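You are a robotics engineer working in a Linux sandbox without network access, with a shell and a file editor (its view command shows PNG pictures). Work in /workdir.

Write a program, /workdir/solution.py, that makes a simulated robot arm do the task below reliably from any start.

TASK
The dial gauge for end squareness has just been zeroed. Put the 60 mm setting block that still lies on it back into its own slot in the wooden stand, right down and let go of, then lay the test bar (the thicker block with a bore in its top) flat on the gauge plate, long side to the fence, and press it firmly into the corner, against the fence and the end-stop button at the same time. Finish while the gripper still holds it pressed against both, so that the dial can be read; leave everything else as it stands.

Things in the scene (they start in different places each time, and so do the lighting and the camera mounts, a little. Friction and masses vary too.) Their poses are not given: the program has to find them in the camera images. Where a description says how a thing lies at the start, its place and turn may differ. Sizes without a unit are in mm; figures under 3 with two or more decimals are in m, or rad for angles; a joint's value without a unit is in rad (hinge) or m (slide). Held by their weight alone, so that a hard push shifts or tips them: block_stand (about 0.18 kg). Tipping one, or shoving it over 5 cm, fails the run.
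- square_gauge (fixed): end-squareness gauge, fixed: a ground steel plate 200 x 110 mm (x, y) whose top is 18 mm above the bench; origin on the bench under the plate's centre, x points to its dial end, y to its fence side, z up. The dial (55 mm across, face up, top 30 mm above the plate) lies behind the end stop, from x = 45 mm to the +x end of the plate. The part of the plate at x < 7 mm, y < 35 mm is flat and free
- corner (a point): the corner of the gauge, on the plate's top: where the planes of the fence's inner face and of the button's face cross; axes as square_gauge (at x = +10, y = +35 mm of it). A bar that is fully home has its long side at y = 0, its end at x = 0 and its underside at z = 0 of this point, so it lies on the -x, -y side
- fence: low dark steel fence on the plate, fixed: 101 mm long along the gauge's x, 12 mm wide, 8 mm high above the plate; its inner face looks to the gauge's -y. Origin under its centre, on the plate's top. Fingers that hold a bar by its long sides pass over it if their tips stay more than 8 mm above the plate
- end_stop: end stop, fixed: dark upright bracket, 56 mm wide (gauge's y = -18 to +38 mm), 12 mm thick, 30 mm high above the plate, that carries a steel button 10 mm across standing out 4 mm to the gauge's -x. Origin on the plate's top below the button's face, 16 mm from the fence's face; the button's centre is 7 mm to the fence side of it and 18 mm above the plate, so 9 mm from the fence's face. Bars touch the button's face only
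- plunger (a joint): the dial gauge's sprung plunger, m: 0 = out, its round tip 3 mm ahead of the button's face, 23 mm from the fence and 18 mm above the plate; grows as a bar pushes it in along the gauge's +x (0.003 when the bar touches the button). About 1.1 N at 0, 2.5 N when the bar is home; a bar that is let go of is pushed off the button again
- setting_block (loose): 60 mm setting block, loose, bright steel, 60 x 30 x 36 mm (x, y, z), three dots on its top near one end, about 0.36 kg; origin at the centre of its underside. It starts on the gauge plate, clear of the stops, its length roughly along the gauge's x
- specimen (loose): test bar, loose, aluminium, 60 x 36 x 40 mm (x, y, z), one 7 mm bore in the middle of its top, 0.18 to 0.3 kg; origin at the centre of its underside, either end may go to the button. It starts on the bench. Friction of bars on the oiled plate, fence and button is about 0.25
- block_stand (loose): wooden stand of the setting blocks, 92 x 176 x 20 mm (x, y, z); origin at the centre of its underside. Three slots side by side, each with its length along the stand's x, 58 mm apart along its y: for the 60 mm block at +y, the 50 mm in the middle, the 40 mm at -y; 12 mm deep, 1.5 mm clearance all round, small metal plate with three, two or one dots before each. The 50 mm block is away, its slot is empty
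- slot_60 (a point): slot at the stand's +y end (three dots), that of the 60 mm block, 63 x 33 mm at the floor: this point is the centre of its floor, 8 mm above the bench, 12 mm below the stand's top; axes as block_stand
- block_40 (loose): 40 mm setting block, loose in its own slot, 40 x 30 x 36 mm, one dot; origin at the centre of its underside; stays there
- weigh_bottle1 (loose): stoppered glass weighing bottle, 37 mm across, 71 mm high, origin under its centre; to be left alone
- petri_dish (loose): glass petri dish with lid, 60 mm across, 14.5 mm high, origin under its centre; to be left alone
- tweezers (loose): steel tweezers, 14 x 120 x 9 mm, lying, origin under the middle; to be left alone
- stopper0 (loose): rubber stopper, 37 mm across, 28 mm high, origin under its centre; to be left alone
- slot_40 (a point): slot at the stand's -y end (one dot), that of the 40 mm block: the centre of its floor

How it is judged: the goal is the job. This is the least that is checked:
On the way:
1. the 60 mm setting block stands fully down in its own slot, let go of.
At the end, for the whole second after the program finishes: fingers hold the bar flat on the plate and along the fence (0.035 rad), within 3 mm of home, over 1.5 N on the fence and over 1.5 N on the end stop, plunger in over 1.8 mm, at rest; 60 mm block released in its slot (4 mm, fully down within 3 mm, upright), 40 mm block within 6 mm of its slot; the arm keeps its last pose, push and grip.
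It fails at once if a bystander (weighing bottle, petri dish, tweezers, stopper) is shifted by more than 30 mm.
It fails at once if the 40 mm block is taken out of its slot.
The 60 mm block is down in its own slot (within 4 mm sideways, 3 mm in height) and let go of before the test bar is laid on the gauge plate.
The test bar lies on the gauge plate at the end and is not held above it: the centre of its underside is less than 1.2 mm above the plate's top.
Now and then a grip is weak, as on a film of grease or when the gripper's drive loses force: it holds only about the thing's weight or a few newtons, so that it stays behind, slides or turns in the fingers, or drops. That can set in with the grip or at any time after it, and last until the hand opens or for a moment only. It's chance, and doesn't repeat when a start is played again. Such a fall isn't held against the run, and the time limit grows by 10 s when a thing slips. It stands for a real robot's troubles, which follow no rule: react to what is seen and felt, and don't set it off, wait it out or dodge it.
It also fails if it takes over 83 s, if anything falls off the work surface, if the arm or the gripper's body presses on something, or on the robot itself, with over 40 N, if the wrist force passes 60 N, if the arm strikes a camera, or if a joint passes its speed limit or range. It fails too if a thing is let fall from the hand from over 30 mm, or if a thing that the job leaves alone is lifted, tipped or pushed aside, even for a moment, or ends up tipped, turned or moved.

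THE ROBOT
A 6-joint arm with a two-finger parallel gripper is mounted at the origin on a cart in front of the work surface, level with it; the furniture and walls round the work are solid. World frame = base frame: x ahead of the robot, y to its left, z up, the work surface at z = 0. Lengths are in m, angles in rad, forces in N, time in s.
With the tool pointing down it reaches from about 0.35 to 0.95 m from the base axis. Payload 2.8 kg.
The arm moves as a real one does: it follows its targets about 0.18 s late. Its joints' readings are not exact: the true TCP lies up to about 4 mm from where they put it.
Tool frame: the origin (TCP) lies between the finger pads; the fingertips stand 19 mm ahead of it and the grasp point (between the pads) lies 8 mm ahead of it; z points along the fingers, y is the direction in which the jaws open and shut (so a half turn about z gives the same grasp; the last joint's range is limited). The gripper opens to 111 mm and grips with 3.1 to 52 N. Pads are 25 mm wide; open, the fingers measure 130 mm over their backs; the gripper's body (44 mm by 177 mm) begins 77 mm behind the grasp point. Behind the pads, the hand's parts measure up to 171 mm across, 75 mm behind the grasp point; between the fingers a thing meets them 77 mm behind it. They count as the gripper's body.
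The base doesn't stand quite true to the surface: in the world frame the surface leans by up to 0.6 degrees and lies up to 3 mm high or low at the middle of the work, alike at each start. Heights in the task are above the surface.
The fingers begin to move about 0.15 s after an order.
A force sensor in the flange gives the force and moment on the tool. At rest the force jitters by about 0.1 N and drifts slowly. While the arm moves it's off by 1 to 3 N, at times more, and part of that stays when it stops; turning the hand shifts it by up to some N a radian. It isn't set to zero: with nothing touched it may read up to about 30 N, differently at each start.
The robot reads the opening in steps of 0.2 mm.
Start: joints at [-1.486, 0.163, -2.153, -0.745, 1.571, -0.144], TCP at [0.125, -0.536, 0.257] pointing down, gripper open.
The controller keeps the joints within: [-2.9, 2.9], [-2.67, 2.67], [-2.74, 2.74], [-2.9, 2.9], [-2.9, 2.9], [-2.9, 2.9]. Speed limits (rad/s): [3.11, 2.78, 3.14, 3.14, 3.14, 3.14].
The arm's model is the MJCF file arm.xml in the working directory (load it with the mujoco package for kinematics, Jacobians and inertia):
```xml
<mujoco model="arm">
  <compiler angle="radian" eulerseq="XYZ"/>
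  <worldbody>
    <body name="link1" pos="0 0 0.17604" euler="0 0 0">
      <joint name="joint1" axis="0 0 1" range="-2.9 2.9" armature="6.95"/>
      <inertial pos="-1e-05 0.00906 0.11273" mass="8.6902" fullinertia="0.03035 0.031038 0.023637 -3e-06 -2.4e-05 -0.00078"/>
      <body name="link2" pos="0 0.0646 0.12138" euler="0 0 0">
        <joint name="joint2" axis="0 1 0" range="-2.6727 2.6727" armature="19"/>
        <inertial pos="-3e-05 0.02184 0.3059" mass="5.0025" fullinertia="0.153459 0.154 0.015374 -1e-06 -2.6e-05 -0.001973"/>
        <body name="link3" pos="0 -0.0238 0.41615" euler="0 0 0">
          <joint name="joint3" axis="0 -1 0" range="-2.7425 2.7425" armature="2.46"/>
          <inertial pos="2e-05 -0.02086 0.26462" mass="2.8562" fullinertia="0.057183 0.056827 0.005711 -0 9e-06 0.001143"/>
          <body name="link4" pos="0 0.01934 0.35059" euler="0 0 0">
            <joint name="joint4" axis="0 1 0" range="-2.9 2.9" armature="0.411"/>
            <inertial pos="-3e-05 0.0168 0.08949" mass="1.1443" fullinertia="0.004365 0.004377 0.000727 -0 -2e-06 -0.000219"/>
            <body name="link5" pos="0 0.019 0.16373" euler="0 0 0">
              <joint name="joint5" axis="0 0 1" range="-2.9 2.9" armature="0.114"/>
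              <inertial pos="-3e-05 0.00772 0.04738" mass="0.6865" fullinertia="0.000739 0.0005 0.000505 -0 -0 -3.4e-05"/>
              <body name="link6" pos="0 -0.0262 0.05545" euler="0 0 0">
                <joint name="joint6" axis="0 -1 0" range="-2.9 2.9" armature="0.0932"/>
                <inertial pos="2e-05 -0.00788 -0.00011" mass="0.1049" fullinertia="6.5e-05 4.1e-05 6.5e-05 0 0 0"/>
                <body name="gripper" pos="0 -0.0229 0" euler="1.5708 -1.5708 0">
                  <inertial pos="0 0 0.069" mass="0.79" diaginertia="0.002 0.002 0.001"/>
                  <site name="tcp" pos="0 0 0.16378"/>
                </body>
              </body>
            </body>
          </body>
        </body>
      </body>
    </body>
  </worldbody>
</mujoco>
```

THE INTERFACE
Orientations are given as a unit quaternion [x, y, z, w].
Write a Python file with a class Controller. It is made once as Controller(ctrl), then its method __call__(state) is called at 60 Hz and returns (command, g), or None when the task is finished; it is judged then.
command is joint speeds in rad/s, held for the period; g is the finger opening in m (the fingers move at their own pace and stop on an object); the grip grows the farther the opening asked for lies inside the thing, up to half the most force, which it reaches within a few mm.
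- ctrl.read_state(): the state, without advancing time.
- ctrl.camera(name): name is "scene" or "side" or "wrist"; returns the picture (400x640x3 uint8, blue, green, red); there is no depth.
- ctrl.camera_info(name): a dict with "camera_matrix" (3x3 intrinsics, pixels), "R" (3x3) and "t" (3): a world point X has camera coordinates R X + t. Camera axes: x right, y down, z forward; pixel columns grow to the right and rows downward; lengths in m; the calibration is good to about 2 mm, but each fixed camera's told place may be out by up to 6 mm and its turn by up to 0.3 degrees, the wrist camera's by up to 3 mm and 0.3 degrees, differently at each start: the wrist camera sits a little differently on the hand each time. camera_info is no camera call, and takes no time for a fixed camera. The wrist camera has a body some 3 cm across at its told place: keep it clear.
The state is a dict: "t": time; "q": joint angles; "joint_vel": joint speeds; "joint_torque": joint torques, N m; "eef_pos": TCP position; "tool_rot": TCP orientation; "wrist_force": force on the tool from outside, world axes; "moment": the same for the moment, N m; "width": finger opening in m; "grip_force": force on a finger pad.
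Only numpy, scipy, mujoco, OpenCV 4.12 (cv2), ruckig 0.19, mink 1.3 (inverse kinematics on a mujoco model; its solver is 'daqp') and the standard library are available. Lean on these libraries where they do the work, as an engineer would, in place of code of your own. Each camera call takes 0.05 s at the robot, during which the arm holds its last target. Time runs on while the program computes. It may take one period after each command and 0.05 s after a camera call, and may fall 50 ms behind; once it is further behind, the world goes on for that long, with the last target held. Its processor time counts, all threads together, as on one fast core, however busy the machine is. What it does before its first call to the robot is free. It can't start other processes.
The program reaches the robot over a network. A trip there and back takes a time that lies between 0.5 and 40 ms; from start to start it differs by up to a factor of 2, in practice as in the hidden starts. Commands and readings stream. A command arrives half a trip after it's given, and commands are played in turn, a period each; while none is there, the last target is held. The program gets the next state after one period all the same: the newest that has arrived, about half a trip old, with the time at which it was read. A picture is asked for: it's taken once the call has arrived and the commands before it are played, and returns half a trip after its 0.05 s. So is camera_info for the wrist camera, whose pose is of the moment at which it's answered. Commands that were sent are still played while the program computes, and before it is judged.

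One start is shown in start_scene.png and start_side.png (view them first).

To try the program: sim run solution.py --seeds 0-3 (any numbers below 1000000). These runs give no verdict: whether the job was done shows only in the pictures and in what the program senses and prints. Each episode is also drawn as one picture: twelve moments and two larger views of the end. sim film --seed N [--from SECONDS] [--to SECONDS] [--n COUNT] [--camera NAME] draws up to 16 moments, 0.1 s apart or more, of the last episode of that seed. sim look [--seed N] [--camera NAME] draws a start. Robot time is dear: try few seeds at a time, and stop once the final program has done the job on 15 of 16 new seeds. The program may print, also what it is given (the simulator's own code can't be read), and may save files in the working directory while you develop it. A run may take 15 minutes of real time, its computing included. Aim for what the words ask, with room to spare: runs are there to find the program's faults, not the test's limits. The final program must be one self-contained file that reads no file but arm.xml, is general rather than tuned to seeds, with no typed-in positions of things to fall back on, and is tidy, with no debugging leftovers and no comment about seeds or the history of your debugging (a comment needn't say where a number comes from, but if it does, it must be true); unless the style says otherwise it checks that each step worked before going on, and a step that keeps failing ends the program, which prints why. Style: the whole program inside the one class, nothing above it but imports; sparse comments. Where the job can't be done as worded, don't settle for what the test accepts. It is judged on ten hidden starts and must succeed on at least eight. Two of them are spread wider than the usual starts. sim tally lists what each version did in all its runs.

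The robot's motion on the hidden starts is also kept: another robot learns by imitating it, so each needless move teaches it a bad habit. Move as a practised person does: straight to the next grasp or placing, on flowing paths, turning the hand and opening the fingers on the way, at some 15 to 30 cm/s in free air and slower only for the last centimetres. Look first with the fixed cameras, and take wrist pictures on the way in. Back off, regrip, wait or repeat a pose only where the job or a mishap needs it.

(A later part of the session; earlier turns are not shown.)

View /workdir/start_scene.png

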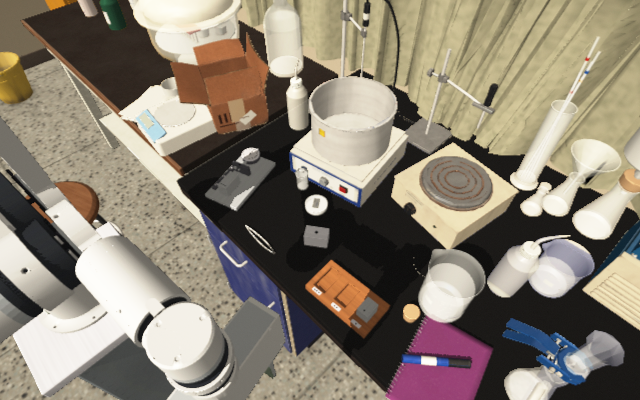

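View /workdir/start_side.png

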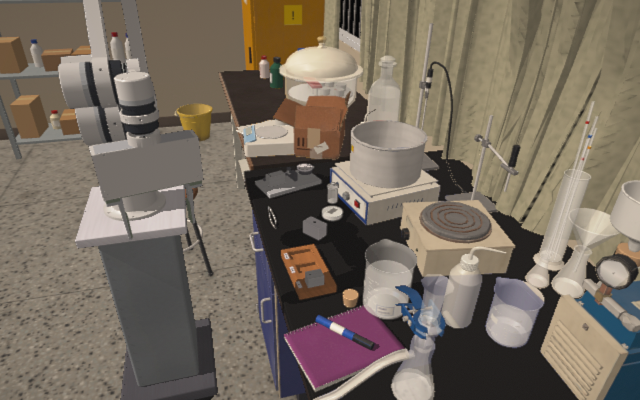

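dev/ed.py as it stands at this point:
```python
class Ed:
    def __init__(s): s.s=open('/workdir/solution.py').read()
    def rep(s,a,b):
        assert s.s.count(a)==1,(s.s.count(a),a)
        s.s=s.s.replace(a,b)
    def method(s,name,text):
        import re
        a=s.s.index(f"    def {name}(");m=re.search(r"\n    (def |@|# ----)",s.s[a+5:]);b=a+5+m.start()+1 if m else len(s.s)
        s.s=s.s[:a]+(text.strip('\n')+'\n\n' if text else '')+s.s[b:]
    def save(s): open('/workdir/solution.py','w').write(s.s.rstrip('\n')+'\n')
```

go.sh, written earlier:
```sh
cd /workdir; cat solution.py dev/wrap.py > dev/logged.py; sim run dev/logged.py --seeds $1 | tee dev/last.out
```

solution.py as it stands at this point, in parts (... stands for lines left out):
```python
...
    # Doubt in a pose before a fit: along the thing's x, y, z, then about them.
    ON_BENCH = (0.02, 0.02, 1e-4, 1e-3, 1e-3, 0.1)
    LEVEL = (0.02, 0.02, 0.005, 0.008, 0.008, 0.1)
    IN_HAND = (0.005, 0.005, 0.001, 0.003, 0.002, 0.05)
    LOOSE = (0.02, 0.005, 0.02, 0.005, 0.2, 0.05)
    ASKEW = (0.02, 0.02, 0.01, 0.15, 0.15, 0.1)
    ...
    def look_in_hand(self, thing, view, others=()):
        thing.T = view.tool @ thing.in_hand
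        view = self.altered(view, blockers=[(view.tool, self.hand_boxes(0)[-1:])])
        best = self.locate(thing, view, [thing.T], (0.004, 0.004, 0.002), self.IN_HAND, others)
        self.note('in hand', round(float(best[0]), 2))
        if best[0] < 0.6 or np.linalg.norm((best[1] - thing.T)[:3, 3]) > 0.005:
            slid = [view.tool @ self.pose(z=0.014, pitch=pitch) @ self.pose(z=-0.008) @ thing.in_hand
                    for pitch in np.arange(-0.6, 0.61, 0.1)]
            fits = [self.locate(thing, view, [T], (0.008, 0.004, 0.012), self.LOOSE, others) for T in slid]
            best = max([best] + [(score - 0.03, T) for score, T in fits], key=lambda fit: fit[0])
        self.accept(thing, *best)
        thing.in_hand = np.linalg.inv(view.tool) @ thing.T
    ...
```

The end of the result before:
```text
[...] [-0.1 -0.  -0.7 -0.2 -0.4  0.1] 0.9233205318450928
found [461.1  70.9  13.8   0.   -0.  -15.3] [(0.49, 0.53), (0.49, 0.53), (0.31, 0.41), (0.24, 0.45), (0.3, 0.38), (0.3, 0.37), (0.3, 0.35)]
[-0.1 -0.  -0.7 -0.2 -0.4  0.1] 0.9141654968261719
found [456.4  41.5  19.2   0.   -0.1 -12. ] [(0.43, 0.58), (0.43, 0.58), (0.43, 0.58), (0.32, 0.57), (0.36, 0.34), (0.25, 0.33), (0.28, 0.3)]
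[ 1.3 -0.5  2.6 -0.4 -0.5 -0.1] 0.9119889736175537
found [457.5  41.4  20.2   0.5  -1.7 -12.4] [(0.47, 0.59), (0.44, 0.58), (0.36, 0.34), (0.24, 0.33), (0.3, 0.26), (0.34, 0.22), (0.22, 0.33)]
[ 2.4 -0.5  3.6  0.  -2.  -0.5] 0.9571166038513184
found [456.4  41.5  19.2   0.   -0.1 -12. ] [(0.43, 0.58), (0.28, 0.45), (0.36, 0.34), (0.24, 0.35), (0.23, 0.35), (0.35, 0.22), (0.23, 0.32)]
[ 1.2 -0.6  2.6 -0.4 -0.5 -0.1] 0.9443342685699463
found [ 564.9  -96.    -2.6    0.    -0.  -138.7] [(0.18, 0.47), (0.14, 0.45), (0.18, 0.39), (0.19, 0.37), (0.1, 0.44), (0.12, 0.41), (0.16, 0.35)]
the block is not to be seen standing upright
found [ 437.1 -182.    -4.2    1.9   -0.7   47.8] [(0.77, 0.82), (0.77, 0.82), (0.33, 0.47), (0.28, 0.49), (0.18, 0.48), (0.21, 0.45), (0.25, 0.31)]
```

```bash
cd /workdir; python - <<'E'
import sys;sys.path.insert(0,'dev')
from ed import Ed
e=Ed()
e.rep("(0.004, 0.004, 0.002), self.IN_HAND","(0.004, 0.004, 0), self.IN_HAND")
e.rep("IN_HAND = (0.005, 0.005, 0.001, 0.003, 0.002, 0.05)","IN_HAND = (0.005, 0.005, 0.002, 0.003, 0.005, 0.05)")
e.rep("(score - 0.03, T)","(score - 0.06, T)")
e.rep("best[0] < 0.6","best[0] < 0.58")
e.save()
E
python dev/t4.py | cut -c1-170 | grep -v -e ^found -e '^\['; bash dev/go.sh 1-2; for f in $(grep -o '/workdir/dev/runs/[0-9]*' dev/last.out); do echo == $f; cat $f.txt; done
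```

```text
in hand 0.71
refine block 0.71 [443.2  82.   87.8   0.   -0.2  -2.7] [-0.9  2.6 -0.5  0.   0.  -0.2]
time 0.004003286361694336
    [-2.   0.   5.9  0.   0.   0. ] [ 0.5 -0.1  1.8 -0.   0.1  0.1]
22050019 1 bad 1
in hand 0.59
refine block 0.59 [444.6  91.9  34.    0.   -0.3  -3. ] [-0.4  2.6  0.1 -0.   0.  -0.3]
time 0.003926515579223633
    [ 4.3  0.  13.6  0.   0.   0. ] [ 1.5 -0.   0.  -0.  -1.9 -0. ]
    [ 0.1  0.  14.6  0.  26.2  0. ] [ 1.5  0.   0.   0.  -1.9 -0. ]
    [-3.5  0.  13.6  0.   0.   0. ] [ 1.6  0.  -0.   0.  -2.  -0. ]
    [  5.3   0.    7.    0.  -15.3   0. ] [ 1.6  0.   0.   0.  -1.9 -0. ]
    [ 3.   0.  12.9  0.   0.   0. ] [ 1.5  0.  -0.   0.  -1.9 -0. ]
    [-3.   0.   6.9  0.  24.7  0. ] [ 1.5  0.  -0.   0.  -1.9 -0. ]
    [2.6 0.  7.2 0.  0.  0. ] [ 1.5 -0.   0.  -0.  -1.9 -0. ]
    [ -1.    0.   12.5   0.  -24.8   0. ] [ 1.5 -0.  -0.   0.  -1.9 -0. ]
    [-1.6  0.   6.   0.   0.   0. ] [ 1.5 -0.   0.  -0.  -1.9 -0. ]
    [  2.7   0.    3.9   0.  -14.8   0. ] [ 1.5  0.   0.   0.  -1.9 -0. ]
    [3.9 0.  3.2 0.  0.  0. ] [ 1.5 -0.   0.  -0.  -1.9 -0. ]
    [-2.5  0.   8.2  0.   3.1  0. ] [ 1.5  0.  -0.   0.  -1.9 -0. ]
    [3.1 0.  7.8 0.  0.  0. ] [ 1.6 -0.   0.  -0.  -1.9 -0. ]
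    [-1.9  0.  11.5  0.   7.2  0. ] [ 1.6  0.   0.   0.  -1.9 -0. ]
    [4.6 0.  5.2 0.  0.  0. ] [ 1.5 -0.   0.  -0.  -1.9 -0. ]
    [  3.7   0.   12.4   0.  -20.3   0. ] [ 1.6  0.  -0.   0.  -1.9 -0. ]
    [-0.9  0.  12.7  0.   0.   0. ] [ 1.6 -0.   0.  -0.  -2.  -0. ]
    [-4.9  0.   5.1  0.   0.   0. ] [ 1.5 -0.   0.  -0.  -1.9 -0. ]
    [-0.1  0.   4.   0.  11.6  0. ] [ 1.6 -0.   0.  -0.  -1.9 -0. ]
    [4.4 0.  1.8 0.  0.  0. ] [ 1.5 -0.   0.  -0.  -1.9 -0. ]
    [-3.8  0.   5.4  0.  -4.   0. ] [ 1.5  0.  -0.   0.  -1.9 -0. ]
    [-0.1  0.  13.7  0.   0.   0. ] [ 1.5 -0.   0.  -0.  -1.9 -0. ]
    [-4.8  0.   4.3  0.  20.8  0. ] [ 1.5  0.  -0.   0.  -1.9 -0.1]
    [3.8 0.  7.1 0.  0.  0. ] [ 1.6 -0.   0.  -0.  -1.9 -0. ]
    [  7.4   0.    4.8   0.  -18.2   0. ] [ 1.6 -0.   0.   0.  -1.9 -0. ]
    [ 3.8  0.  11.4  0.   0.   0. ] [ 1.5 -0.   0.  -0.  -1.9 -0. ]
    [ 2.6  0.  13.2  0.  14.2  0. ] [ 1.6 -0.   0.   0.  -1.9 -0. ]
22050019 2 bad 27
in hand 0.74
refine bar 0.74 [ 471.7 -419.4   91.4   -0.7   -0.2   18.2] [-0.2  2.5 -1.3 -0.   0.1 -0.1]
time 0.004261493682861328
22050019 5 bad 0
in hand 0.68
refine bar 0.68 [ 478.8 -424.    13.8   -0.9    0.2   15.8] [-0.4  2.5 -1.6 -0.   0.1 -0.1]
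time 0.004045724868774414
22050019 6 bad 0
in hand 0.67
refine block 0.67 [433.7  83.7  87.6   0.   -0.1  -2.7] [-1.1  2.6  0.1  0.   0.  -0.1]
time 0.0040895938873291016
    [0.2 0.  6.  0.  0.  0. ] [ 0.5 -0.2  1.8 -0.   0.1  0.2]
22617734 1 bad 1
in hand 0.67
refine block 0.67 [438.6  94.   31.4  -0.    0.4  -2.7] [-0.9  2.6  0.3  0.   0.1 -0.2]
time 0.003822803497314453
    [0.6 0.  5.4 0.  0.  0. ] [ 0.6 -0.3  2.   0.   0.1  0.4]
22617734 2 bad 1
in hand 0.62
refine block 0.62 [ 448.3 -315.6   86.8   -0.2   -0.4  -15.8] [-1.2  0.2 -0.9 -0.   0.1 -0.1]
time 0.004204273223876953
22619784 1 bad 0
in hand 0.65
refine block 0.65 [ 452.5 -327.1   25.1    0.     0.2  -15.8] [-1.3  0.2 -1.2 -0.   0.1 -0.1]
time 0.0044345855712890625
22619784 2 bad 0
the block is not to be seen standing upright
seed 1: ran (59.33 s, 0.42 s of it while the program computed)
  peaks (forces smoothed over 0.04 s; joint_speed as a share of its limit): {'wrist_N': 40.69, 'joint_speed': 0.42}
  printed:
    /workdir/dev/runs/231404918
    23.4 s: the push on the bar does not settle
    29.0 s: the bar slides in the fingers
    34.8 s: the bar slides in the fingers
    46.4 s: the push on the bar does not settle
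    58.0 s: the push on the bar does not settle
    Stopped: the bar could not be placed in 5 tries
seed 2: ran (21.32 s, 0.3 s of it while the program computed)
  peaks (forces smoothed over 0.04 s; joint_speed as a share of its limit): {'wrist_N': 48.1, 'joint_speed': 0.53}
  printed:
    /workdir/dev/runs/231404857
    Done: the block is in its slot and the bar is pressed home.
seed 1 drawn, picture: /workdir/pics/film_20_1.png
seed 2 drawn, picture: /workdir/pics/film_20_2.png
2 run
== /workdir/dev/runs/231404918
0.00 gauge [0.78, 0.46, 0.41, 0.38]
0.00 stand [0.85, 0.39, 0.25]
0.00 bar [0.83, 0.44, 0.42, 0.4]
0.00 survey [ 504.2 -437.4   -0.    -0.     0.    15.4] [439.2  33.5  -0.    0.    0.   -3.3] [ 444.9 -188.4   -0.    -0.    -0.    48.3] [-51.    8.1  18.    0.    0.   -3.4]
0.00 in slot [  41.1 -533.    10.    -0.     0.    15.3]
2.22 refine gauge 0.61 [ 502.7 -433.5   -6.3    0.2    0.2   15.7] [-0.4  4.1 -6.3  0.2  0.2  0.3]
2.22 refine block 0.64 [ 447.8 -441.4   11.8    0.2    0.2   13.2] [-4. -1. -0.  0.  0.  1.]
6.20 refine stand 0.75 [437.   35.5  -0.4   0.    0.1  -2.7] [-0.7 -1.9 -0.4  0.   0.1  0.6]
6.20 in hand 0.71
6.20 refine block 0.71 [433.   84.1  87.6   0.2   0.1  -3.3] [-1.   3.3  0.2  0.   0.  -0.1]
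6.28 descend [-6.2 -1.2 71.6]
6.38 descend [-6.7  0.9 64.2]
6.48 descend [-4.6  1.2 57.6]
6.58 descend [-2.3  1.2 49.1]
6.68 descend [-1.2  1.3 39.8]
6.78 descend [-0.9  1.3 30.6]
6.94 refine stand 0.73 [436.9  35.3  -1.2   0.1   0.4  -2.7] [-0.1 -0.2 -0.8  0.1  0.3  0.1]
6.94 in hand 0.68
6.94 refine block 0.68 [438.3  94.7  29.4   0.2   0.5  -2.8] [ 0.2 -0.   0.4  0.   0.  -0.1]
6.96 descend [-1.7  1.4 18.9]
7.06 descend [-0.9  1.4 18.5]
7.16 descend [-0.3  1.5 19.1]
7.26 descend [ 1.   1.2 20.3]
7.36 descend [ 1.5  0.6 19.3]
7.46 down [ 0.4  0.2 16.1] -0.4185329407923293
7.53 down [ 0.4  0.1 15. ] -0.49186443757153864
7.59 down [ 0.6  0.1 14.8] -0.4571752106196376
7.66 down [ 0.9  0.  14.9] -0.2856094328907126
7.72 down [ 1.2  0.  14.5] -0.06913899807788226
7.79 down [ 1.1  0.  13.4] 0.5824990970942192
7.86 down [ 0.9  0.  11.7] 0.07374661508115743
7.92 down [ 0.6  0.  10. ] -0.479851849578977
7.99 down [0.5 0.  8.5] 0.12922847859988806
8.06 down [0.4 0.  7.1] -0.0333147558578446
8.12 down [0.5 0.  5.8] 0.11009613415897057
8.19 down [0.5 0.  4.6] -0.0017106549300489604
8.26 down [0.6 0.  3.3] -0.4202459637326701
8.32 down [0.4 0.  2. ] -0.06289721401300419
8.39 down [0.2 0.  1.2] -0.3456456799112102
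8.46 down [0.3 0.  1.1] -0.4506408012046803
8.53 down [0.6 0.  1.3] -0.27153979903899206
8.59 down [0.8 0.  1.2] -0.20448990397802103
8.66 down [0.8 0.  0.9] -0.09783734985436965
8.72 down [0.7 0.  0.3] -0.32835823525009467
8.79 down [ 0.6  0.  -0.2] -0.38916085846960424
9.14 refine stand 0.79 [437.1  35.3  -0.4   0.1   0.6  -2.8] [ 0.3  0.   0.7 -0.   0.2 -0.1]
9.14 refine block 0.61 [441.5  93.1   7.4   0.2   0.1  -2.5] [ 1.  -0.1  0.8  0.   0.   0.2]
9.14 in slot [ 1.4 -0.1 -0.2  0.1 -0.5  0.3]
11.02 refine bar 0.76 [ 439.7 -188.5   -3.6    0.    -0.1   48.3] [-5.4  0.1 -3.6  0.  -0.1  0. ]
14.17 refine gauge 0.63 [ 502.7 -434.1   -6.6    0.2    0.1   15.7] [-0.2 -0.6 -0.3 -0.  -0.  -0. ]
14.17 in hand 0.74
14.17 refine bar 0.74 [ 473.6 -419.2   91.    -0.4   -0.3   17. ] [ 0.1  1.6  0.5  0.   0.  -0.1]
14.27 descend [-1.3  4.4 66.8]
14.37 descend [-1.1  3.7 60.8]
14.47 descend [ 0.2  1.5 55.2]
14.57 descend [ 0.3  0.4 46.3]
14.67 descend [ 0.1  0.2 36.5]
14.77 descend [ 0.1  0.  27.4]
14.87 descend [ 0.3 -0.2 18.7]
14.97 descend [ 0.1 -0.  10.5]
15.07 descend [-0.4  0.4  5.9]
15.17 descend [ 0.  -0.   6.2]
15.27 descend [ 0.7 -0.8  7. ]
15.37 descend [ 0.9 -1.1  6. ]
15.47 press [0.1 0.4 0.3] [7.7 5.1 3. ] [-5.7 -4.1 -3.5] [4.5 2.  0.7] 25.91312527656555
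15.57 press [ 0.2  0.  -0.4] [7.5 5.  3. ] [-5.8 -3.9 -2.5] [3.5 1.3 0.2] 25.91314136981964
15.67 press [ 0.4  0.2 -0.4] [7.5 5.  3. ] [-5.7 -4.  -2.4] [ 2.5  0.9 -0.1] 25.913356840610504
15.77 press [ 0.3 -0.2 -0.4] [7.5 5.  3. ] [-5.8 -4.  -2.1] [ 1.7  0.6 -0.4] 25.913095772266388
15.87 press [ 0.8 -0.9  4.3] [8.5 6.5 3. ] [-5.7 -4.1 -1.9] [ 1.   0.3 -0.6] 25.937170386314392
15.97 press [ 1.5 -0.7  4.7] [8.7 6.9 3. ] [-5.3 -4.6 -1.9] [ 0.3 -0.1 -0.6] 25.931459963321686
16.07 press [2.5 0.5 8. ] [10.1  8.2  3. ] [-3.8 -4.  -1.8] [-0.1 -0.5 -0.6] 25.937529802322388
16.17 press [3.2 1.2 9.1] [10.6  8.7  3. ] [-2.4 -3.1 -1.9] [-0.5 -0.9 -0.6] 25.939408242702484
16.27 press [3.8 1.  9.2] [10.5  8.9  3. ] [-1.8 -2.8 -1.9] [-0.9 -1.3 -0.6] 25.937845408916473
16.37 press [3.4 0.9 6.1] [9.6 7.9 3. ] [-1.2 -2.4 -1.9] [-1.3 -1.7 -0.6] 25.929672718048096
16.47 press [4.  1.1 6.2] [9.7 8.1 3. ] [-0.4 -1.9 -1.9] [-1.7 -2.1 -0.6] 25.927074551582336
16.57 press [8.5 1.9 6.5] [10.   9.5  3. ] [-0.3 -1.8 -1.9] [-2.1 -2.5 -0.6] 25.92810809612274
16.67 press [10.2  2.6  7. ] [10.4 10.2  3. ] [-0.3 -1.7 -1.9] [-2.3 -2.9 -0.6] 25.926559567451477
16.77 press [12.   3.1  7.6] [10.7 10.9  3. ] [-0.3 -1.7 -1.9] [-2.4 -3.3 -0.6] 25.92973619699478
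16.87 press [13.6  2.8  6.9] [10.4 11.2  3. ] [-0.3 -1.7 -1.9] [-2.4 -3.7 -0.6] 25.931104123592377
16.97 press [15.   2.2  5. ] [ 9.7 11.   3. ] [-0.3 -1.7 -1.9] [-2.4 -4.1 -0.6] 25.92863827943802
17.07 press [15.4  2.7  5. ] [ 9.8 11.1  3. ] [-0.3 -1.6 -1.9] [-2.2 -4.5 -0.6] 25.926049053668976
17.17 press [16.7  1.   2.3] [ 8.5 10.7  3. ] [-0.3 -1.7 -2. ] [-2.1 -4.9 -0.7] 25.92214196920395
17.27 press [14.7  2.8  2. ] [ 8.9 10.   3. ] [-0.3 -1.4 -2. ] [-1.9 -5.3 -0.8] 25.91624826192856
17.37 press [13.8  3.1  3. ] [ 9.3 10.1  3. ] [-0.3 -1.1 -2. ] [-1.8 -5.7 -0.9] 25.918621122837067
17.47 press [13.3  3.   4.3] [ 9.7 10.3  3. ] [-0.3 -0.9 -2. ] [-1.8 -6.1 -1. ] 25.92104583978653
17.57 press [13.2  3.5  5.3] [10.1 10.6  3. ] [-0.3 -0.6 -2. ] [-1.8 -6.5 -1. ] 25.92523455619812
17.67 press [13.5  3.5  6.5] [10.5 11.   3. ] [-0.3 -0.4 -2. ] [-1.7 -6.9 -1. ] 25.92743307352066
17.77 press [13.2  4.7  6.8] [11. 11.  3.] [-0.3 -0.2 -2. ] [-1.7 -7.3 -1. ] 25.914326012134552
17.87 press [11.1  9.6  1.7] [10.9  8.8  3. ] [-0.3 -0.1 -2. ] [-1.7 -7.6 -1. ] 25.879981219768524
17.97 press [ 9.5 13.3 -2. ] [10.9  7.2  3. ] [-0.3 -0.1 -2.1] [-1.9 -7.6 -1.3] 25.86841106414795
18.07 press [ 9.8 14.1 -2.5] [11.   7.2  3. ] [-0.3 -0.1 -2.1] [-2.1 -7.4 -1.7] 25.882492661476135
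18.17 press [10.  14.2 -3.5] [10.7  6.9  3. ] [-0.3 -0.1 -2.1] [-2.3 -7.2 -2.1] 25.881545841693878
18.27 press [10.7 13.9 -3.4] [10.6  7.2  3. ] [-0.3 -0.1 -2.1] [-2.5 -7.1 -2.5] 25.88357448577881
18.37 press [12.8 10.9  1.5] [11.2  9.3  3. ] [-0.2 -0.1 -2.1] [-2.6 -6.9 -2.9] 25.914096236228943
18.47 press [20.1 -0.1 18.2] [12.9 12.5  3. ] [-0.2 -0.2 -2. ] [-2.4 -7.2 -2.9] 26.004213094711304
18.57 press [22.1 -3.4 21.8] [13.  12.5  3. ] [-0.2 -0.2 -2. ] [-2.1 -7.6 -2.5] 26.019541025161743
18.67 press [22.2 -3.9 20.7] [12.5 12.5  3. ] [-0.2 -0.2 -2. ] [-1.7 -8.  -2.1] 26.019103825092316
18.77 press [18.6  2.5 16. ] [13.  12.5  3. ] [-0.2 -0.1 -2. ] [-1.3 -8.4 -1.7] 25.95891237258911
18.87 press [13.7 10.4  8.3] [13.1 11.6  3. ] [-0.2 -0.  -2.1] [-1.2 -8.8 -1.7] 25.91272383928299
18.97 press [ 9.9 16.9  2.4] [13.3  8.7  3. ] [-0.3  0.  -2.1] [-1.3 -8.7 -1.7] 25.882951319217682
19.07 press [ 8.5 19.   0.5] [13.4  7.7  3. ] [-0.3  0.  -2.2] [-1.7 -8.3 -1.9] 25.894801318645477
19.17 press [ 8.7 18.7  0.8] [13.3  7.8  3. ] [-0.3  0.  -2.2] [-2.  -7.9 -2.1] 25.894474983215332
19.27 press [ 8.7 18.9  0.9] [13.4  7.9  3. ] [-0.3  0.  -2.2] [-2.4 -7.5 -2.3] 25.89410662651062
19.37 press [ 8.7 18.5  0.9] [13.3  7.9  3. ] [-0.3  0.  -2.2] [-2.8 -7.1 -2.5] 25.89414954185486
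19.47 press [ 8.7 18.7  0.9] [13.4  7.9  3. ] [-0.3  0.  -2.2] [-3.1 -6.7 -2.8] 25.89444190263748
19.57 press [ 8.7 18.4  1.3] [13.4  8.   3. ] [-0.3  0.  -2.2] [-3.5 -6.3 -3. ] 25.897120535373688
19.67 press [13.  12.3 17.5] [15.  12.5  3. ] [-0.3 -0.  -2.1] [-3.9 -6.  -3. ] 25.971423983573914
19.77 press [18.9  2.8 25.6] [15.  12.5  3. ] [-0.2 -0.1 -2. ] [-3.9 -6.4 -2.6] 26.030863523483276
19.87 press [21.3  2.5 26.5] [15.  12.5  3. ] [-0.2 -0.1 -2. ] [-3.7 -6.8 -2.2] 26.024021208286285
19.97 press [21.8  4.4 25.8] [15.  12.5  3. ] [-0.2 -0.  -2. ] [-3.4 -7.2 -1.8] 26.019870042800903
20.07 press [22.   4.5 25.8] [15.  12.5  3. ] [-0.2 -0.  -2. ] [-3.1 -7.6 -1.4] 26.020253598690033
20.17 press [22.   4.6 25.6] [15.  12.5  3. ] [-0.2 -0.  -2. ] [-2.7 -8.  -1. ] 26.0202357172966
20.27 press [21.7  4.5 25.6] [15.  12.5  3. ] [-0.2 -0.  -2. ] [-2.4 -8.4 -0.6] 26.020431518554688
20.37 press [21.8  4.7 25.6] [15.  12.5  3. ] [-0.2 -0.  -2. ] [-2.1 -8.8 -0.2] 26.019871830940247
20.47 press [21.8  4.6 25.6] [15.  12.5  3. ] [-0.2 -0.  -2. ] [-1.8 -9.2  0.2] 26.020429730415344
20.57 press [20.7  6.9 24.7] [15.  12.5  3. ] [-0.2 -0.  -2. ] [-1.5 -9.6  0.6] 25.98284125328064
20.67 press [10.5 22.6  4.6] [15.   9.5  3. ] [-0.2  0.1 -2.2] [-1.5 -9.5  0.8] 25.916332751512527
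20.77 press [ 7.3 25.7  1.6] [15.   7.7  3. ] [-0.3  0.2 -2.5] [-1.9 -9.1  0.5] 25.998776257038116
20.87 press [ 6.8 26.1 -0.9] [15.   6.8  3. ] [-0.3  0.2 -2.5] [-2.3 -8.7  0.1] 26.01208671927452
20.97 press [ 6.7 26.  -1. ] [15.   6.7  3. ] [-0.3  0.2 -2.5] [-2.7 -8.3 -0.2] 26.011999994516373
21.07 press [ 6.8 26.  -0.9] [15.   6.8  3. ] [-0.3  0.2 -2.5] [-3.1 -7.9 -0.6] 26.011737138032913
21.17 press [ 6.7 26.  -0.9] [15.   6.7  3. ] [-0.3  0.3 -2.5] [-3.5 -7.5 -0.9] 26.01196378469467
21.27 press [ 6.6 25.9 -0.8] [15.   6.7  3. ] [-0.3  0.2 -2.5] [-3.9 -7.1 -1.2] 26.0148623585701
21.37 press [ 7.  25.5 -0.5] [15.   6.9  3. ] [-0.3  0.2 -2.5] [-4.3 -6.7 -1.5] 26.01445958018303
21.47 press [10.7 19.   0.1] [13.3  8.3  3. ] [-0.2  0.2 -2.5] [-4.6 -6.3 -1.8] 26.008332073688507
21.57 press [15.9 15.   0.9] [12.3 10.   3. ] [-0.2  0.2 -2.5] [-4.8 -6.  -2.1] 26.005564033985138
21.67 press [23.7  5.2 15.2] [13.6 12.5  3. ] [-0.2  0.1 -2.4] [-4.5 -6.  -2.2] 26.013372838497162
21.77 press [27.6 -1.2 24.4] [14.5 12.5  3. ] [-0.1  0.1 -2.4] [-4.1 -6.4 -1.8] 26.020508408546448
21.87 press [27.5 -1.2 24.6] [14.5 12.5  3. ] [-0.1  0.1 -2.4] [-3.7 -6.8 -1.4] 26.020661294460297
21.97 press [27.5 -1.3 24.3] [14.4 12.5  3. ] [-0.1  0.1 -2.4] [-3.3 -7.2 -1. ] 26.020776629447937
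22.07 press [27.5 -1.3 24.3] [14.4 12.5  3. ] [-0.1  0.1 -2.3] [-2.9 -7.6 -0.6] 26.020621061325073
22.17 press [27.5 -1.3 24.5] [14.4 12.5  3. ] [-0.1  0.1 -2.4] [-2.5 -8.  -0.2] 26.020916998386383
22.27 press [27.5 -1.2 24.4] [14.4 12.5  3. ] [-0.1  0.1 -2.4] [-2.1 -8.4  0.2] 26.020353734493256
22.37 press [27.5 -1.2 24.5] [14.5 12.5  3. ] [-0.1  0.1 -2.4] [-1.7 -8.8  0.6] 26.021000146865845
22.47 press [23.   6.9 23.3] [15.  12.5  3. ] [-0.2  0.2 -2.4] [-1.3 -9.2  1. ] 26.007109880447388
22.57 press [14.3 20.8  4.3] [15.  10.6  3. ] [-0.2  0.3 -2.5] [-1.1 -9.4  1.2] 26.00942373275757
22.67 press [ 9.4 27.1 -2.1] [15.   7.2  3. ] [-0.2  0.4 -2.6] [-1.3 -9.   0.7] 26.04260265827179
22.77 press [ 8.2 27.4 -4. ] [14.5  6.3  3. ] [-0.2  0.4 -2.7] [-1.7 -8.6  0.1] 26.05269268155098
22.87 press [ 8.1 27.5 -4. ] [14.6  6.2  3. ] [-0.2  0.4 -2.7] [-2.1 -8.2 -0.3] 26.052820533514023
22.97 press [ 8.  27.3 -4. ] [14.5  6.2  3. ] [-0.2  0.4 -2.7] [-2.5 -7.8 -0.7] 26.05278253555298
23.07 press [ 8.  27.2 -4. ] [14.4  6.2  3. ] [-0.2  0.4 -2.7] [-2.9 -7.4 -1.1] 26.05224832892418
23.17 press [ 8.1 27.4 -3.7] [14.6  6.3  3. ] [-0.2  0.4 -2.7] [-3.3 -7.  -1.5] 26.052598357200623
23.27 press [ 8.  27.5 -3.8] [14.6  6.3  3. ] [-0.2  0.4 -2.7] [-3.7 -6.6 -1.9] 26.052652895450592
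< truncated lines 226-442 >
...0.1] 25.871605575084686
50.83 press [7.8 2.8 9.9] [11.3 10.3  3. ] [-0.7 -2.1 -2.6] [-1.1 -1.7 -0.1] 25.869703888893127
50.93 press [ 9.3  3.2 10.2] [11.5 10.8  3. ] [-0.7 -2.1 -2.6] [-1.4 -2.1 -0.1] 25.87012231349945
51.03 press [11.4  2.5  8.7] [10.9 11.   3. ] [-0.7 -2.1 -2.6] [-1.6 -2.5 -0.1] 25.86816519498825
51.13 press [12.8  2.8  7.5] [10.6 11.1  3. ] [-0.7 -2.1 -2.6] [-1.7 -2.9 -0.1] 25.867135226726532
51.23 press [13.7  3.2  7.7] [10.8 11.4  3. ] [-0.7 -2.  -2.7] [-1.6 -3.3 -0.1] 25.866836607456207
51.33 press [15.4  1.8  6. ] [ 9.9 11.4  3. ] [-0.6 -2.  -2.7] [-1.6 -3.7 -0.1] 25.862142741680145
51.43 press [15.8  2.1  5.3] [ 9.7 11.3  3. ] [-0.6 -2.  -2.7] [-1.4 -4.1 -0.1] 25.865054726600647
51.53 press [16.9  0.9  4.3] [ 9.1 11.4  3. ] [-0.6 -2.  -2.7] [-1.2 -4.5 -0.1] 25.843733847141266
51.63 press [17.7  0.   3.4] [ 8.5 11.3  3. ] [-0.6 -2.  -2.7] [-1.  -4.9 -0.1] 25.8453369140625
51.73 press [15.   2.5  1.4] [8.7 9.9 3. ] [-0.6 -1.9 -2.9] [-0.7 -5.3 -0.2] 25.8466038107872
51.83 press [11.2  6.  -1.6] [8.8 7.9 3. ] [-0.6 -1.8 -2.9] [-0.7 -5.7 -0.5] 25.814951062202454
51.93 press [ 8.6  7.3 -2.7] [8.9 6.8 3. ] [-0.6 -1.7 -3.1] [-0.9 -6.  -0.9] 25.818555057048798
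52.03 press [ 9.6  8.4 -2.5] [9.3 7.2 3. ] [-0.6 -1.7 -3.2] [-1.2 -6.2 -1.3] 25.852791666984558
52.13 press [12.8 10.  -3.2] [9.5 7.9 3. ] [-0.5 -1.6 -3.3] [-1.2 -6.3 -1.7] 25.895682871341705
52.23 press [12.8  9.8 -4.1] [9.2 7.6 3. ] [-0.5 -1.6 -3.3] [-1.3 -6.3 -2.1] 25.906489491462708
52.33 press [16.2  5.9  3.2] [10.2 10.8  3. ] [-0.5 -1.6 -3.1] [-1.2 -6.5 -2.4] 25.91487318277359
52.43 press [17.7  4.   7.2] [10.8 12.5  3. ] [-0.4 -1.6 -2.8] [-1.  -6.9 -2.4] 25.942145884037018
52.53 press [16.1  5.3  6.3] [11.  11.7  3. ] [-0.4 -1.6 -2.9] [-0.7 -7.3 -2.4] 25.946909487247467
52.63 press [12.7 10.5  0.7] [10.9  9.   3. ] [-0.5 -1.5 -2.9] [-0.6 -7.6 -2.5] 25.93351185321808
52.73 press [ 9.9 14.  -3.3] [10.7  7.   3. ] [-0.5 -1.5 -3. ] [-0.7 -7.5 -2.8] 25.92674821615219
52.83 press [ 8.9 14.6 -4.4] [10.6  6.3  3. ] [-0.5 -1.5 -3.1] [-0.9 -7.3 -3.2] 25.942178964614868
52.93 press [12.   9.8  2.9] [11.3  9.5  3. ] [-0.5 -1.5 -2.9] [-1.1 -7.1 -3.6] 25.948899686336517
53.03 press [18.   0.9 17.2] [12.9 12.5  3. ] [-0.4 -1.6 -2.8] [-1.1 -7.4 -3.6] 25.992207527160645
53.13 press [19.6 -1.9 20.3] [13.  12.5  3. ] [-0.4 -1.6 -2.8] [-0.8 -7.8 -3.2] 25.998381972312927
53.23 press [19.4 -1.8 19.6] [12.9 12.5  3. ] [-0.4 -1.6 -2.8] [-0.5 -8.2 -2.8] 25.99305421113968
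53.33 press [13.8  7.3 11.8] [13.2 12.5  3. ] [-0.5 -1.5 -2.9] [-0.3 -8.6 -2.6] 25.964222252368927
53.43 press [10.3 13.4  6. ] [13.3  9.9  3. ] [-0.5 -1.5 -2.9] [-0.5 -8.8 -2.6] 25.950851440429688
53.53 press [ 7.5 17.5  1.5] [13.2  7.7  3. ] [-0.5 -1.4 -2.9] [-0.8 -8.6 -2.7] 25.945466458797455
53.63 press [ 7.  18.1  0.6] [13.1  7.3  3. ] [-0.5 -1.4 -3. ] [-1.2 -8.2 -2.9] 25.945335924625397
53.73 press [ 8.3 18.5  1.1] [13.4  7.8  3. ] [-0.5 -1.4 -3. ] [-1.6 -7.8 -3.1] 25.941695272922516
53.83 press [10.8 20.4  1.7] [14.1  8.7  3. ] [-0.4 -1.4 -3. ] [-2.  -7.4 -3.3] 25.952001214027405
53.93 press [11.4 20.8  2.3] [14.4  9.1  3. ] [-0.4 -1.4 -3. ] [-2.3 -7.  -3.4] 25.959429144859314
54.03 press [11.6 21.1  2.3] [14.5  9.2  3. ] [-0.4 -1.4 -3. ] [-2.5 -6.6 -3.6] 25.95851182937622
54.13 press [14.7 16.8 17.2] [15.  12.5  3. ] [-0.4 -1.4 -2.9] [-2.7 -6.2 -3.6] 25.973196923732758
54.23 press [19.3  9.2 21.6] [15.  12.5  3. ] [-0.4 -1.5 -2.9] [-2.7 -6.2 -3.2] 25.995474457740784
54.33 press [21.7  6.2 24.6] [15.  12.5  3. ] [-0.4 -1.5 -2.9] [-2.5 -6.6 -2.8] 26.001578271389008
54.43 press [21.7  6.  24.7] [15.  12.5  3. ] [-0.4 -1.5 -2.9] [-2.2 -7.  -2.4] 26.00210666656494
54.53 press [21.8  5.9 24.4] [15.  12.5  3. ] [-0.4 -1.5 -2.9] [-1.8 -7.4 -2. ] 26.00202351808548
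54.63 press [21.9  6.2 24.5] [15.  12.5  3. ] [-0.4 -1.5 -2.9] [-1.5 -7.8 -1.6] 26.001637279987335
54.73 press [21.8  6.1 24.4] [15.  12.5  3. ] [-0.4 -1.5 -2.9] [-1.2 -8.2 -1.2] 26.001814305782318
54.83 press [21.8  6.3 24.3] [15.  12.5  3. ] [-0.4 -1.5 -2.9] [-0.9 -8.6 -0.8] 26.002285480499268
54.93 press [21.7  6.1 24.3] [15.  12.5  3. ] [-0.4 -1.5 -2.8] [-0.6 -9.  -0.4] 26.001994013786316
55.03 press [19.9  9.4 23.4] [15.  12.5  3. ] [-0.4 -1.4 -2.9] [-0.2 -9.4 -0. ] 25.98542958498001
55.13 press [10.2 24.4  3.5] [15.   9.1  3. ] [-0.4 -1.3 -3. ] [-0.3 -9.3  0.2] 25.984660238027573
55.23 press [ 7.2 26.7 -0.1] [15.   7.1  3. ] [-0.4 -1.2 -3.2] [-0.7 -8.9 -0. ] 26.034441143274307
55.33 press [ 6.5 26.9 -2.1] [14.9  6.3  3. ] [-0.4 -1.2 -3.2] [-1.1 -8.5 -0.4] 26.041833758354187
55.43 press [ 6.5 26.8 -2. ] [14.9  6.4  3. ] [-0.4 -1.2 -3.2] [-1.5 -8.1 -0.8] 26.04181632399559
55.53 press [ 6.5 26.8 -2. ] [14.9  6.3  3. ] [-0.4 -1.2 -3.2] [-1.9 -7.7 -1.2] 26.041563749313354
55.63 press [ 6.5 26.9 -2.2] [14.9  6.3  3. ] [-0.4 -1.2 -3.2] [-2.3 -7.3 -1.6] 26.041800677776337
55.73 press [ 6.6 26.9 -2.3] [14.9  6.3  3. ] [-0.4 -1.2 -3.2] [-2.7 -6.9 -2. ] 26.03847160935402
55.83 press [ 6.8 26.6 -2. ] [14.9  6.4  3. ] [-0.4 -1.2 -3.2] [-3.1 -6.5 -2.4] 26.037961542606354
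55.93 press [10.7 19.4 -1.4] [12.9  7.8  3. ] [-0.4 -1.3 -3.2] [-3.5 -6.1 -2.7] 26.020755171775818
56.03 press [14.7 13.2  2.8] [12.3 10.2  3. ] [-0.4 -1.3 -3.2] [-3.6 -5.7 -3.1] 25.996997952461243
56.13 press [25.   0.2 23.4] [14.6 12.5  3. ] [-0.3 -1.4 -3.1] [-3.3 -6.  -2.9] 26.000772714614868
56.23 press [26.7 -0.5 24.5] [14.7 12.5  3. ] [-0.3 -1.4 -3. ] [-2.9 -6.4 -2.5] 26.008587777614594
56.33 press [26.8 -0.8 24.8] [14.7 12.5  3. ] [-0.3 -1.4 -3. ] [-2.5 -6.8 -2.1] 26.007644534111023
56.43 press [26.8 -0.7 24.8] [14.7 12.5  3. ] [-0.3 -1.4 -3. ] [-2.1 -7.2 -1.7] 26.00738614797592
56.53 press [26.9 -0.6 24.6] [14.7 12.5  3. ] [-0.3 -1.4 -3. ] [-1.7 -7.6 -1.3] 26.007947623729706
56.63 press [26.8 -0.7 24.8] [14.7 12.5  3. ] [-0.3 -1.4 -3. ] [-1.3 -8.  -0.9] 26.00763648748398
56.73 press [26.9 -0.7 24.8] [14.7 12.5  3. ] [-0.3 -1.4 -3. ] [-0.9 -8.4 -0.5] 26.00754350423813
56.83 press [26.6 -0.2 24.6] [14.8 12.5  3. ] [-0.3 -1.4 -3. ] [-0.5 -8.8 -0.1] 26.00569188594818
56.93 press [21.5  8.6 22.8] [15.  12.5  3. ] [-0.3 -1.4 -3.1] [-0.2 -9.2  0.3] 25.999997556209564
57.03 press [11.6 23.5  1.5] [15.   8.9  3. ] [-0.3 -1.2 -3.2] [-0.1 -9.2  0.4] 26.030782163143158
57.13 press [ 8.8 27.4 -2.5] [14.9  6.9  3. ] [-0.4 -1.1 -3.4] [-0.5 -8.8  0. ] 26.0621340572834
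57.23 press [ 8.2 27.3 -3.7] [14.6  6.3  3. ] [-0.4 -1.1 -3.4] [-0.9 -8.4 -0.4] 26.068769842386246
57.33 press [ 8.2 27.4 -3.9] [14.5  6.3  3. ] [-0.4 -1.1 -3.4] [-1.3 -8.  -0.8] 26.068887412548065
57.43 press [ 8.2 27.4 -3.9] [14.6  6.3  3. ] [-0.4 -1.1 -3.4] [-1.7 -7.6 -1.2] 26.06872871518135
57.53 press [ 8.2 27.2 -3.8] [14.5  6.3  3. ] [-0.4 -1.1 -3.4] [-2.1 -7.2 -1.6] 26.068741232156754
57.63 press [ 8.3 27.4 -3.7] [14.6  6.4  3. ] [-0.4 -1.1 -3.4] [-2.5 -6.8 -2. ] 26.068699210882187
57.73 press [ 8.  27.3 -3.7] [14.6  6.3  3. ] [-0.4 -1.1 -3.4] [-2.9 -6.4 -2.4] 26.06871172785759
57.83 press [11.9 19.9 -2.2] [12.8  7.9  3. ] [-0.3 -1.2 -3.4] [-3.2 -6.  -2.8] 26.035780906677246
57.93 press [17.4 11.8  6.5] [13.  12.2  3. ] [-0.3 -1.3 -3.2] [-3.2 -5.7 -3.1] 25.983040630817413
== /workdir/dev/runs/231404857
0.00 gauge [0.66, 0.52, 0.36, 0.33]
0.00 stand [0.86, 0.42, 0.17]
0.00 bar [0.84, 0.42, 0.4, 0.3]
0.00 survey [502.6  60.1  -0.   -0.    0.  -14.5] [ 434.8 -377.8   -0.    -0.     0.   -15.7] [ 464.1 -196.1   -0.    -0.     0.    47. ] [-45.    7.7  18.    0.    0.   -3.4]
0.00 in slot [-98.3 388.7  10.    0.   -0.   -2.3]
3.48 refine gauge 0.66 [504.1  55.   -3.8   0.2   0.4 -13.9] [ 2.7 -4.5 -3.8  0.2  0.4  0.6]
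3.48 refine block 0.48 [461.2  70.9  14.5   0.2   0.4 -15.3] [-0.3 -2.6 -0.   0.  -0.   2. ]
6.99 refine stand 0.69 [ 437.5 -382.8   -4.5    0.     0.   -15.1] [ 1.2  0.3 -4.5  0.   0.   0.6]
6.99 in hand 0.69
6.99 refine block 0.69 [ 448.1 -315.2   86.3   -0.1    0.3  -16.3] [-0.1  0.8  0.4 -0.   0.1 -0.5]
6.99 descend [-5.7  9.1 78.6]
7.09 descend [-7.1  7.3 69.9]
7.19 descend [-6.3  5.8 65. ]
7.29 descend [-3.6  3.3 59.3]
7.39 descend [-1.2  1.  50.4]
7.49 descend [-0.4  0.2 40.4]
7.59 descend [-0.2 -0.  31.3]
7.69 descend [-0.2  0.  23.3]
7.77 refine stand 0.71 [ 437.1 -382.5   -4.8    0.     0.1  -15.1] [-0.4  0.2 -0.3  0.   0.1 -0. ]
7.77 in hand 0.67
7.77 refine block 0.67 [ 452.2 -326.7   25.2    0.2    0.8  -15.1] [ 0.1  0.  -0.1 -0.   0.  -0. ]
7.77 descend [-0.2 -0.  19.7]
7.80 down [-0.2  0.  19. ] -0.8640371712308905
7.87 down [ 0.1 -0.3 19.3] -0.4504655223127685
7.93 down [ 0.3 -0.5 19.6] -0.23829967107192473
8.00 down [ 0.6 -0.7 19.9] -0.11933681552921982
8.07 down [ 1.  -1.1 20.5] 0.17597700144682094
8.13 down [ 1.4 -1.5 20.7] 0.8699936248398554
8.20 down [ 1.3 -1.4 19.7] 0.46975108316505043
8.27 down [ 1.  -1.1 17.7] 0.07469937198649923
8.33 down [ 0.6 -0.8 15.5] -0.2029642194317205
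8.40 down [ 0.3 -0.4 13.5] 0.10193287124564954
8.47 down [ 0.1 -0.2 11.8] -0.2856470958492636
8.53 down [-0.1 -0.1 10.3] -0.07798865515071185
8.60 down [-0.2  0.   9. ] -0.7207017399058042
8.67 down [ 0.2 -0.3  7.9] -0.1576002490479862
8.73 down [ 0.4 -0.5  6.8] -0.41629499247924073
8.80 down [ 0.4 -0.5  5.4] -0.5300686166615041
8.87 down [ 0.4 -0.5  4. ] 0.338490391927067
8.93 down [ 0.3 -0.4  2.7] -0.2894119851308403
9.00 down [ 0.2 -0.3  1.6] -0.5052117402441425
9.07 down [ 0.1 -0.3  1.1] -0.3482673129243814
9.13 down [ 0.3 -0.4  1.2] -0.08951732056408623
9.20 down [ 0.4 -0.6  1.3] -0.229512821152829
9.27 down [ 0.5 -0.6  1.1] -0.20496899761888443
9.33 down [ 0.5 -0.6  0.6] -0.3090328419105326
9.40 down [ 0.4 -0.5  0.1] 0.07018284250816187
9.47 down [ 0.4 -0.5 -0.4] 0.05665334114497611
9.53 down [ 0.3 -0.5 -0.9] 0.1776996116091425
9.60 down [ 0.3 -0.5 -1.3] 0.1817842290767011
9.67 down [ 0.4 -0.6 -1.6] 1.9654856959791083
9.98 refine stand 0.75 [ 437.5 -382.9   -4.7    0.     0.2  -15.4] [ 0.5 -0.3  0.1 -0.   0.  -0.3]
9.98 refine block 0.54 [ 453.4 -327.9    2.2    0.1    0.6  -15. ] [ 0.7 -0.5  0.6 -0.   0.   0.2]
9.98 in slot [ 0.7 -0.7 -1.1  0.   0.4  0.4]
11.51 refine bar 0.78 [ 466.  -202.8   -4.1    0.     0.    47.7] [-0.9 -1.4 -4.1  0.   0.   0.7]
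14.76 refine gauge 0.63 [503.7  54.5  -3.8   0.3   0.5 -14. ] [-0.2 -0.6 -0.   0.1  0.1 -0.1]
14.76 in hand 0.67
14.76 refine bar 0.67 [482.9  66.2  92.2   0.2  -0.5 -12.1] [-0.7 -0.   0.  -0.   0.  -0.5]
14.78 descend [ 0.4 -2.9 73.7]
14.88 descend [-0.1 -0.2 66.3]
14.97 descend [ 0.7  0.1 60.1]
15.07 descend [ 1.5  0.  52.3]
15.18 descend [ 1.6  0.  43. ]
15.28 descend [ 1.5  0.  33.8]
15.38 descend [ 1.1  0.  24.5]
15.47 descend [ 0.1  0.1 15.2]
15.57 descend [-0.7  0.1  8. ]
15.68 descend [-0.6  0.1  6.2]
15.78 descend [0.6 0.1 7.3]
15.88 descend [1.7 0.  7.5]
15.97 descend [1.2 0.  4.8]
15.97 press [-0.4  0.1  0.1] [7.6 5.  3. ] [-4.9 -3.1 -4.8] [5.  2.5 1. ] 25.936540961265564
16.07 press [ 0.2  0.6 -0.2] [7.6 5.  3. ] [-5.7 -3.3 -2.5] [4.  1.6 0.4] 25.936370193958282
16.18 press [0.4 0.5 0.5] [7.8 5.3 3. ] [-5.1 -3.2 -2.2] [3.  1.1 0.1] 25.93771666288376
16.27 press [-0.5  1.  -0.7] [7.6 5.  3. ] [-3.6 -2.9 -2.4] [ 2.   0.7 -0.2] 25.936827957630157
16.38 press [ 1.   0.9 -0.7] [7.6 5.1 3. ] [-2.4 -2.5 -2.4] [ 1.4  0.5 -0.5] 25.936825275421143
16.48 press [ 1.5  0.7 -0.5] [7.6 5.3 3. ] [-1.5 -1.6 -2.3] [ 0.9  0.3 -0.8] 25.936984419822693
16.57 press [2.5 1.4 3.6] [9.  6.8 3. ] [-0.7 -1.1 -2.3] [ 0.5  0.1 -1. ] 25.935949087142944
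16.68 press [ 6.7  2.2 11.9] [11.7 10.6  3. ] [-0.2 -0.8 -2.1] [ 0.  -0.3 -1.1] 25.942123532295227
16.77 press [ 9.6  3.8 15.1] [13.2 12.4  3. ] [-0.1 -0.6 -1.9] [-0.3 -0.7 -1. ] 25.97724437713623
16.88 press [17.1  9.5 25. ] [15.  12.5  3. ] [-0.  -0.5 -1.8] [-0.5 -1.1 -0.7] 25.988156497478485
16.98 press [21.9 12.5 33.5] [15.  12.5  3. ] [ 0.  -0.5 -1.8] [-0.4 -1.2 -0.3] 25.99334478378296
17.07 press [23.7 14.6 38.2] [15.  12.5  3. ] [ 0.1 -0.5 -1.7] [-0.  -1.3  0.1] 25.977543890476227
17.18 press [23.4 15.2 40.7] [15.  12.5  3. ] [ 0.1 -0.5 -1.7] [ 0.4 -1.2  0.5] 25.98886102437973
17.27 press [21.3 14.9 40.1] [15.  12.5  3. ] [ 0.1 -0.5 -1.7] [ 0.7 -1.1  0.9] 25.982093811035156
17.38 press [21.  14.9 40.9] [15.  12.5  3. ] [ 0.1 -0.5 -1.7] [ 1.  -1.1  1.3] 25.983949899673462
17.48 press [20.6 15.1 41.7] [15.  12.5  3. ] [ 0.1 -0.5 -1.7] [ 1.3 -1.   1.7] 25.98555564880371
17.57 press [10.7 11.3 27.9] [15.  12.5  3. ] [ 0.  -0.5 -1.8] [ 1.4 -1.   2.1] 25.972350239753723
17.68 press [-0.3  7.  13.4] [13.6  8.9  3. ] [-0.1 -0.5 -1.8] [ 0.8 -1.3  2.4] 25.95468431711197
17.77 press [-0.6  5.7 11.9] [12.8  8.4  3. ] [-0.3 -0.5 -1.8] [ 0.2 -1.5  2.4] 25.956305265426636
17.88 press [ 0.8  4.6 12.7] [12.7  9.   3. ] [-0.5 -0.5 -1.8] [-0.3 -1.9  2.4] 25.961947739124298
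17.98 press [ 6.4  7.2 18.1] [15.  12.4  3. ] [-0.2 -0.5 -1.8] [-0.7 -2.3  2.6] 25.963481962680817
18.07 press [ 8.6 12.  22. ] [15.  12.5  3. ] [ 0.  -0.4 -1.8] [-1.1 -2.6  2.9] 25.961418449878693
18.18 press [11.1 14.6 24.5] [15.  12.5  3. ] [ 0.  -0.3 -1.8] [-1.4 -2.6  3.3] 25.9574693441391
18.27 press [11.5 14.9 22.8] [15.  12.5  3. ] [ 0.  -0.3 -1.8] [-1.7 -2.6  3.7] 25.948706567287445
18.38 press [10.9 14.4 19. ] [15.  12.5  3. ] [ 0.  -0.3 -1.9] [-2.  -2.5  4.1] 25.942051112651825
18.48 press [ 9.9 13.7 15. ] [15.  12.5  3. ] [ 0.1 -0.3 -1.9] [-2.4 -2.5  4.4] 25.934732258319855
18.57 press [ 9.6 13.3 11.9] [15.  11.4  3. ] [ 0.1 -0.3 -1.9] [-2.8 -2.5  4.4] 25.928876101970673
18.68 press [11.3 13.8 12.7] [15.  12.2  3. ] [ 0.1 -0.3 -1.9] [-3.2 -2.5  4.4] 25.929879248142242
18.77 press [15.3 14.8 16.8] [15.  12.5  3. ] [ 0.1 -0.3 -1.9] [-3.4 -2.5  4.5] 25.93652307987213
18.88 press [18.2 15.9 19.9] [15.  12.5  3. ] [ 0.1 -0.3 -1.9] [-3.4 -2.4  4.8] 25.937451124191284
19.05 refine gauge 0.58 [503.9  54.3  -3.1   0.4   0.6 -13.9] [ 0.2 -0.1  0.7  0.   0.1  0.1]
19.05 in hand 0.7
19.05 refine bar 0.7 [488.2  75.2  16.4  -0.3   0.4 -13.8] [-0.2 -0.   0.  -0.   0.   0.3]
19.05 home [-0.5 -0.3  1.2 -0.6 -0.2  0.1]
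19.05 press [17.4 15.4 18.1] [15.  12.5  3. ] [ 0.1 -0.3 -2. ] [-3.3 -2.3  5.2] 25.92509686946869
19.15 press [11.1 12.9  7.8] [13.7 10.7  3. ] [ 0.1 -0.3 -2. ] [-3.4 -2.3  5.3] 25.919951498508453
19.25 press [ 9.9 12.3  5.8] [12.9  9.7  3. ] [ 0.1 -0.3 -2.1] [-3.7 -2.2  5.3] 25.919173657894135
19.35 press [11.1 12.8  7.4] [13.5 10.5  3. ] [ 0.1 -0.3 -2.1] [-3.9 -2.1  5.3] 25.92086523771286
19.45 press [13.4 13.6  9.8] [14.5 12.   3. ] [ 0.1 -0.3 -2.1] [-4.1 -2.1  5.3] 25.92241197824478
19.55 press [15.5 14.2 11.9] [15.  12.5  3. ] [ 0.1 -0.3 -2. ] [-4.2 -2.1  5.3] 25.923522412776947
19.65 press [17.5 14.8 13.7] [15.  12.5  3. ] [ 0.2 -0.3 -2. ] [-4.2 -2.1  5.3] 25.92468649148941
19.80 refine gauge 0.58 [503.9  54.3  -3.    0.4   0.6 -13.9] [-0.  -0.   0.1  0.   0.   0. ]
19.80 in hand 0.7
19.80 refine bar 0.7 [488.1  75.2  16.4  -0.3   0.5 -13.9] [-0.1  0.  -0.1 -0.   0.  -0. ]
19.80 home [-0.5 -0.3  1.1 -0.7 -0.1  0. ]
19.82 press [17.9 15.2 14.3] [15.  12.5  3. ] [ 0.2 -0.3 -2. ] [-4.2 -2.   5.4] 25.92427521944046
19.92 press [17.1 14.6 12.9] [15.  12.5  3. ] [ 0.2 -0.3 -2. ] [-4.1 -2.   5.4] 25.923097729682922
```

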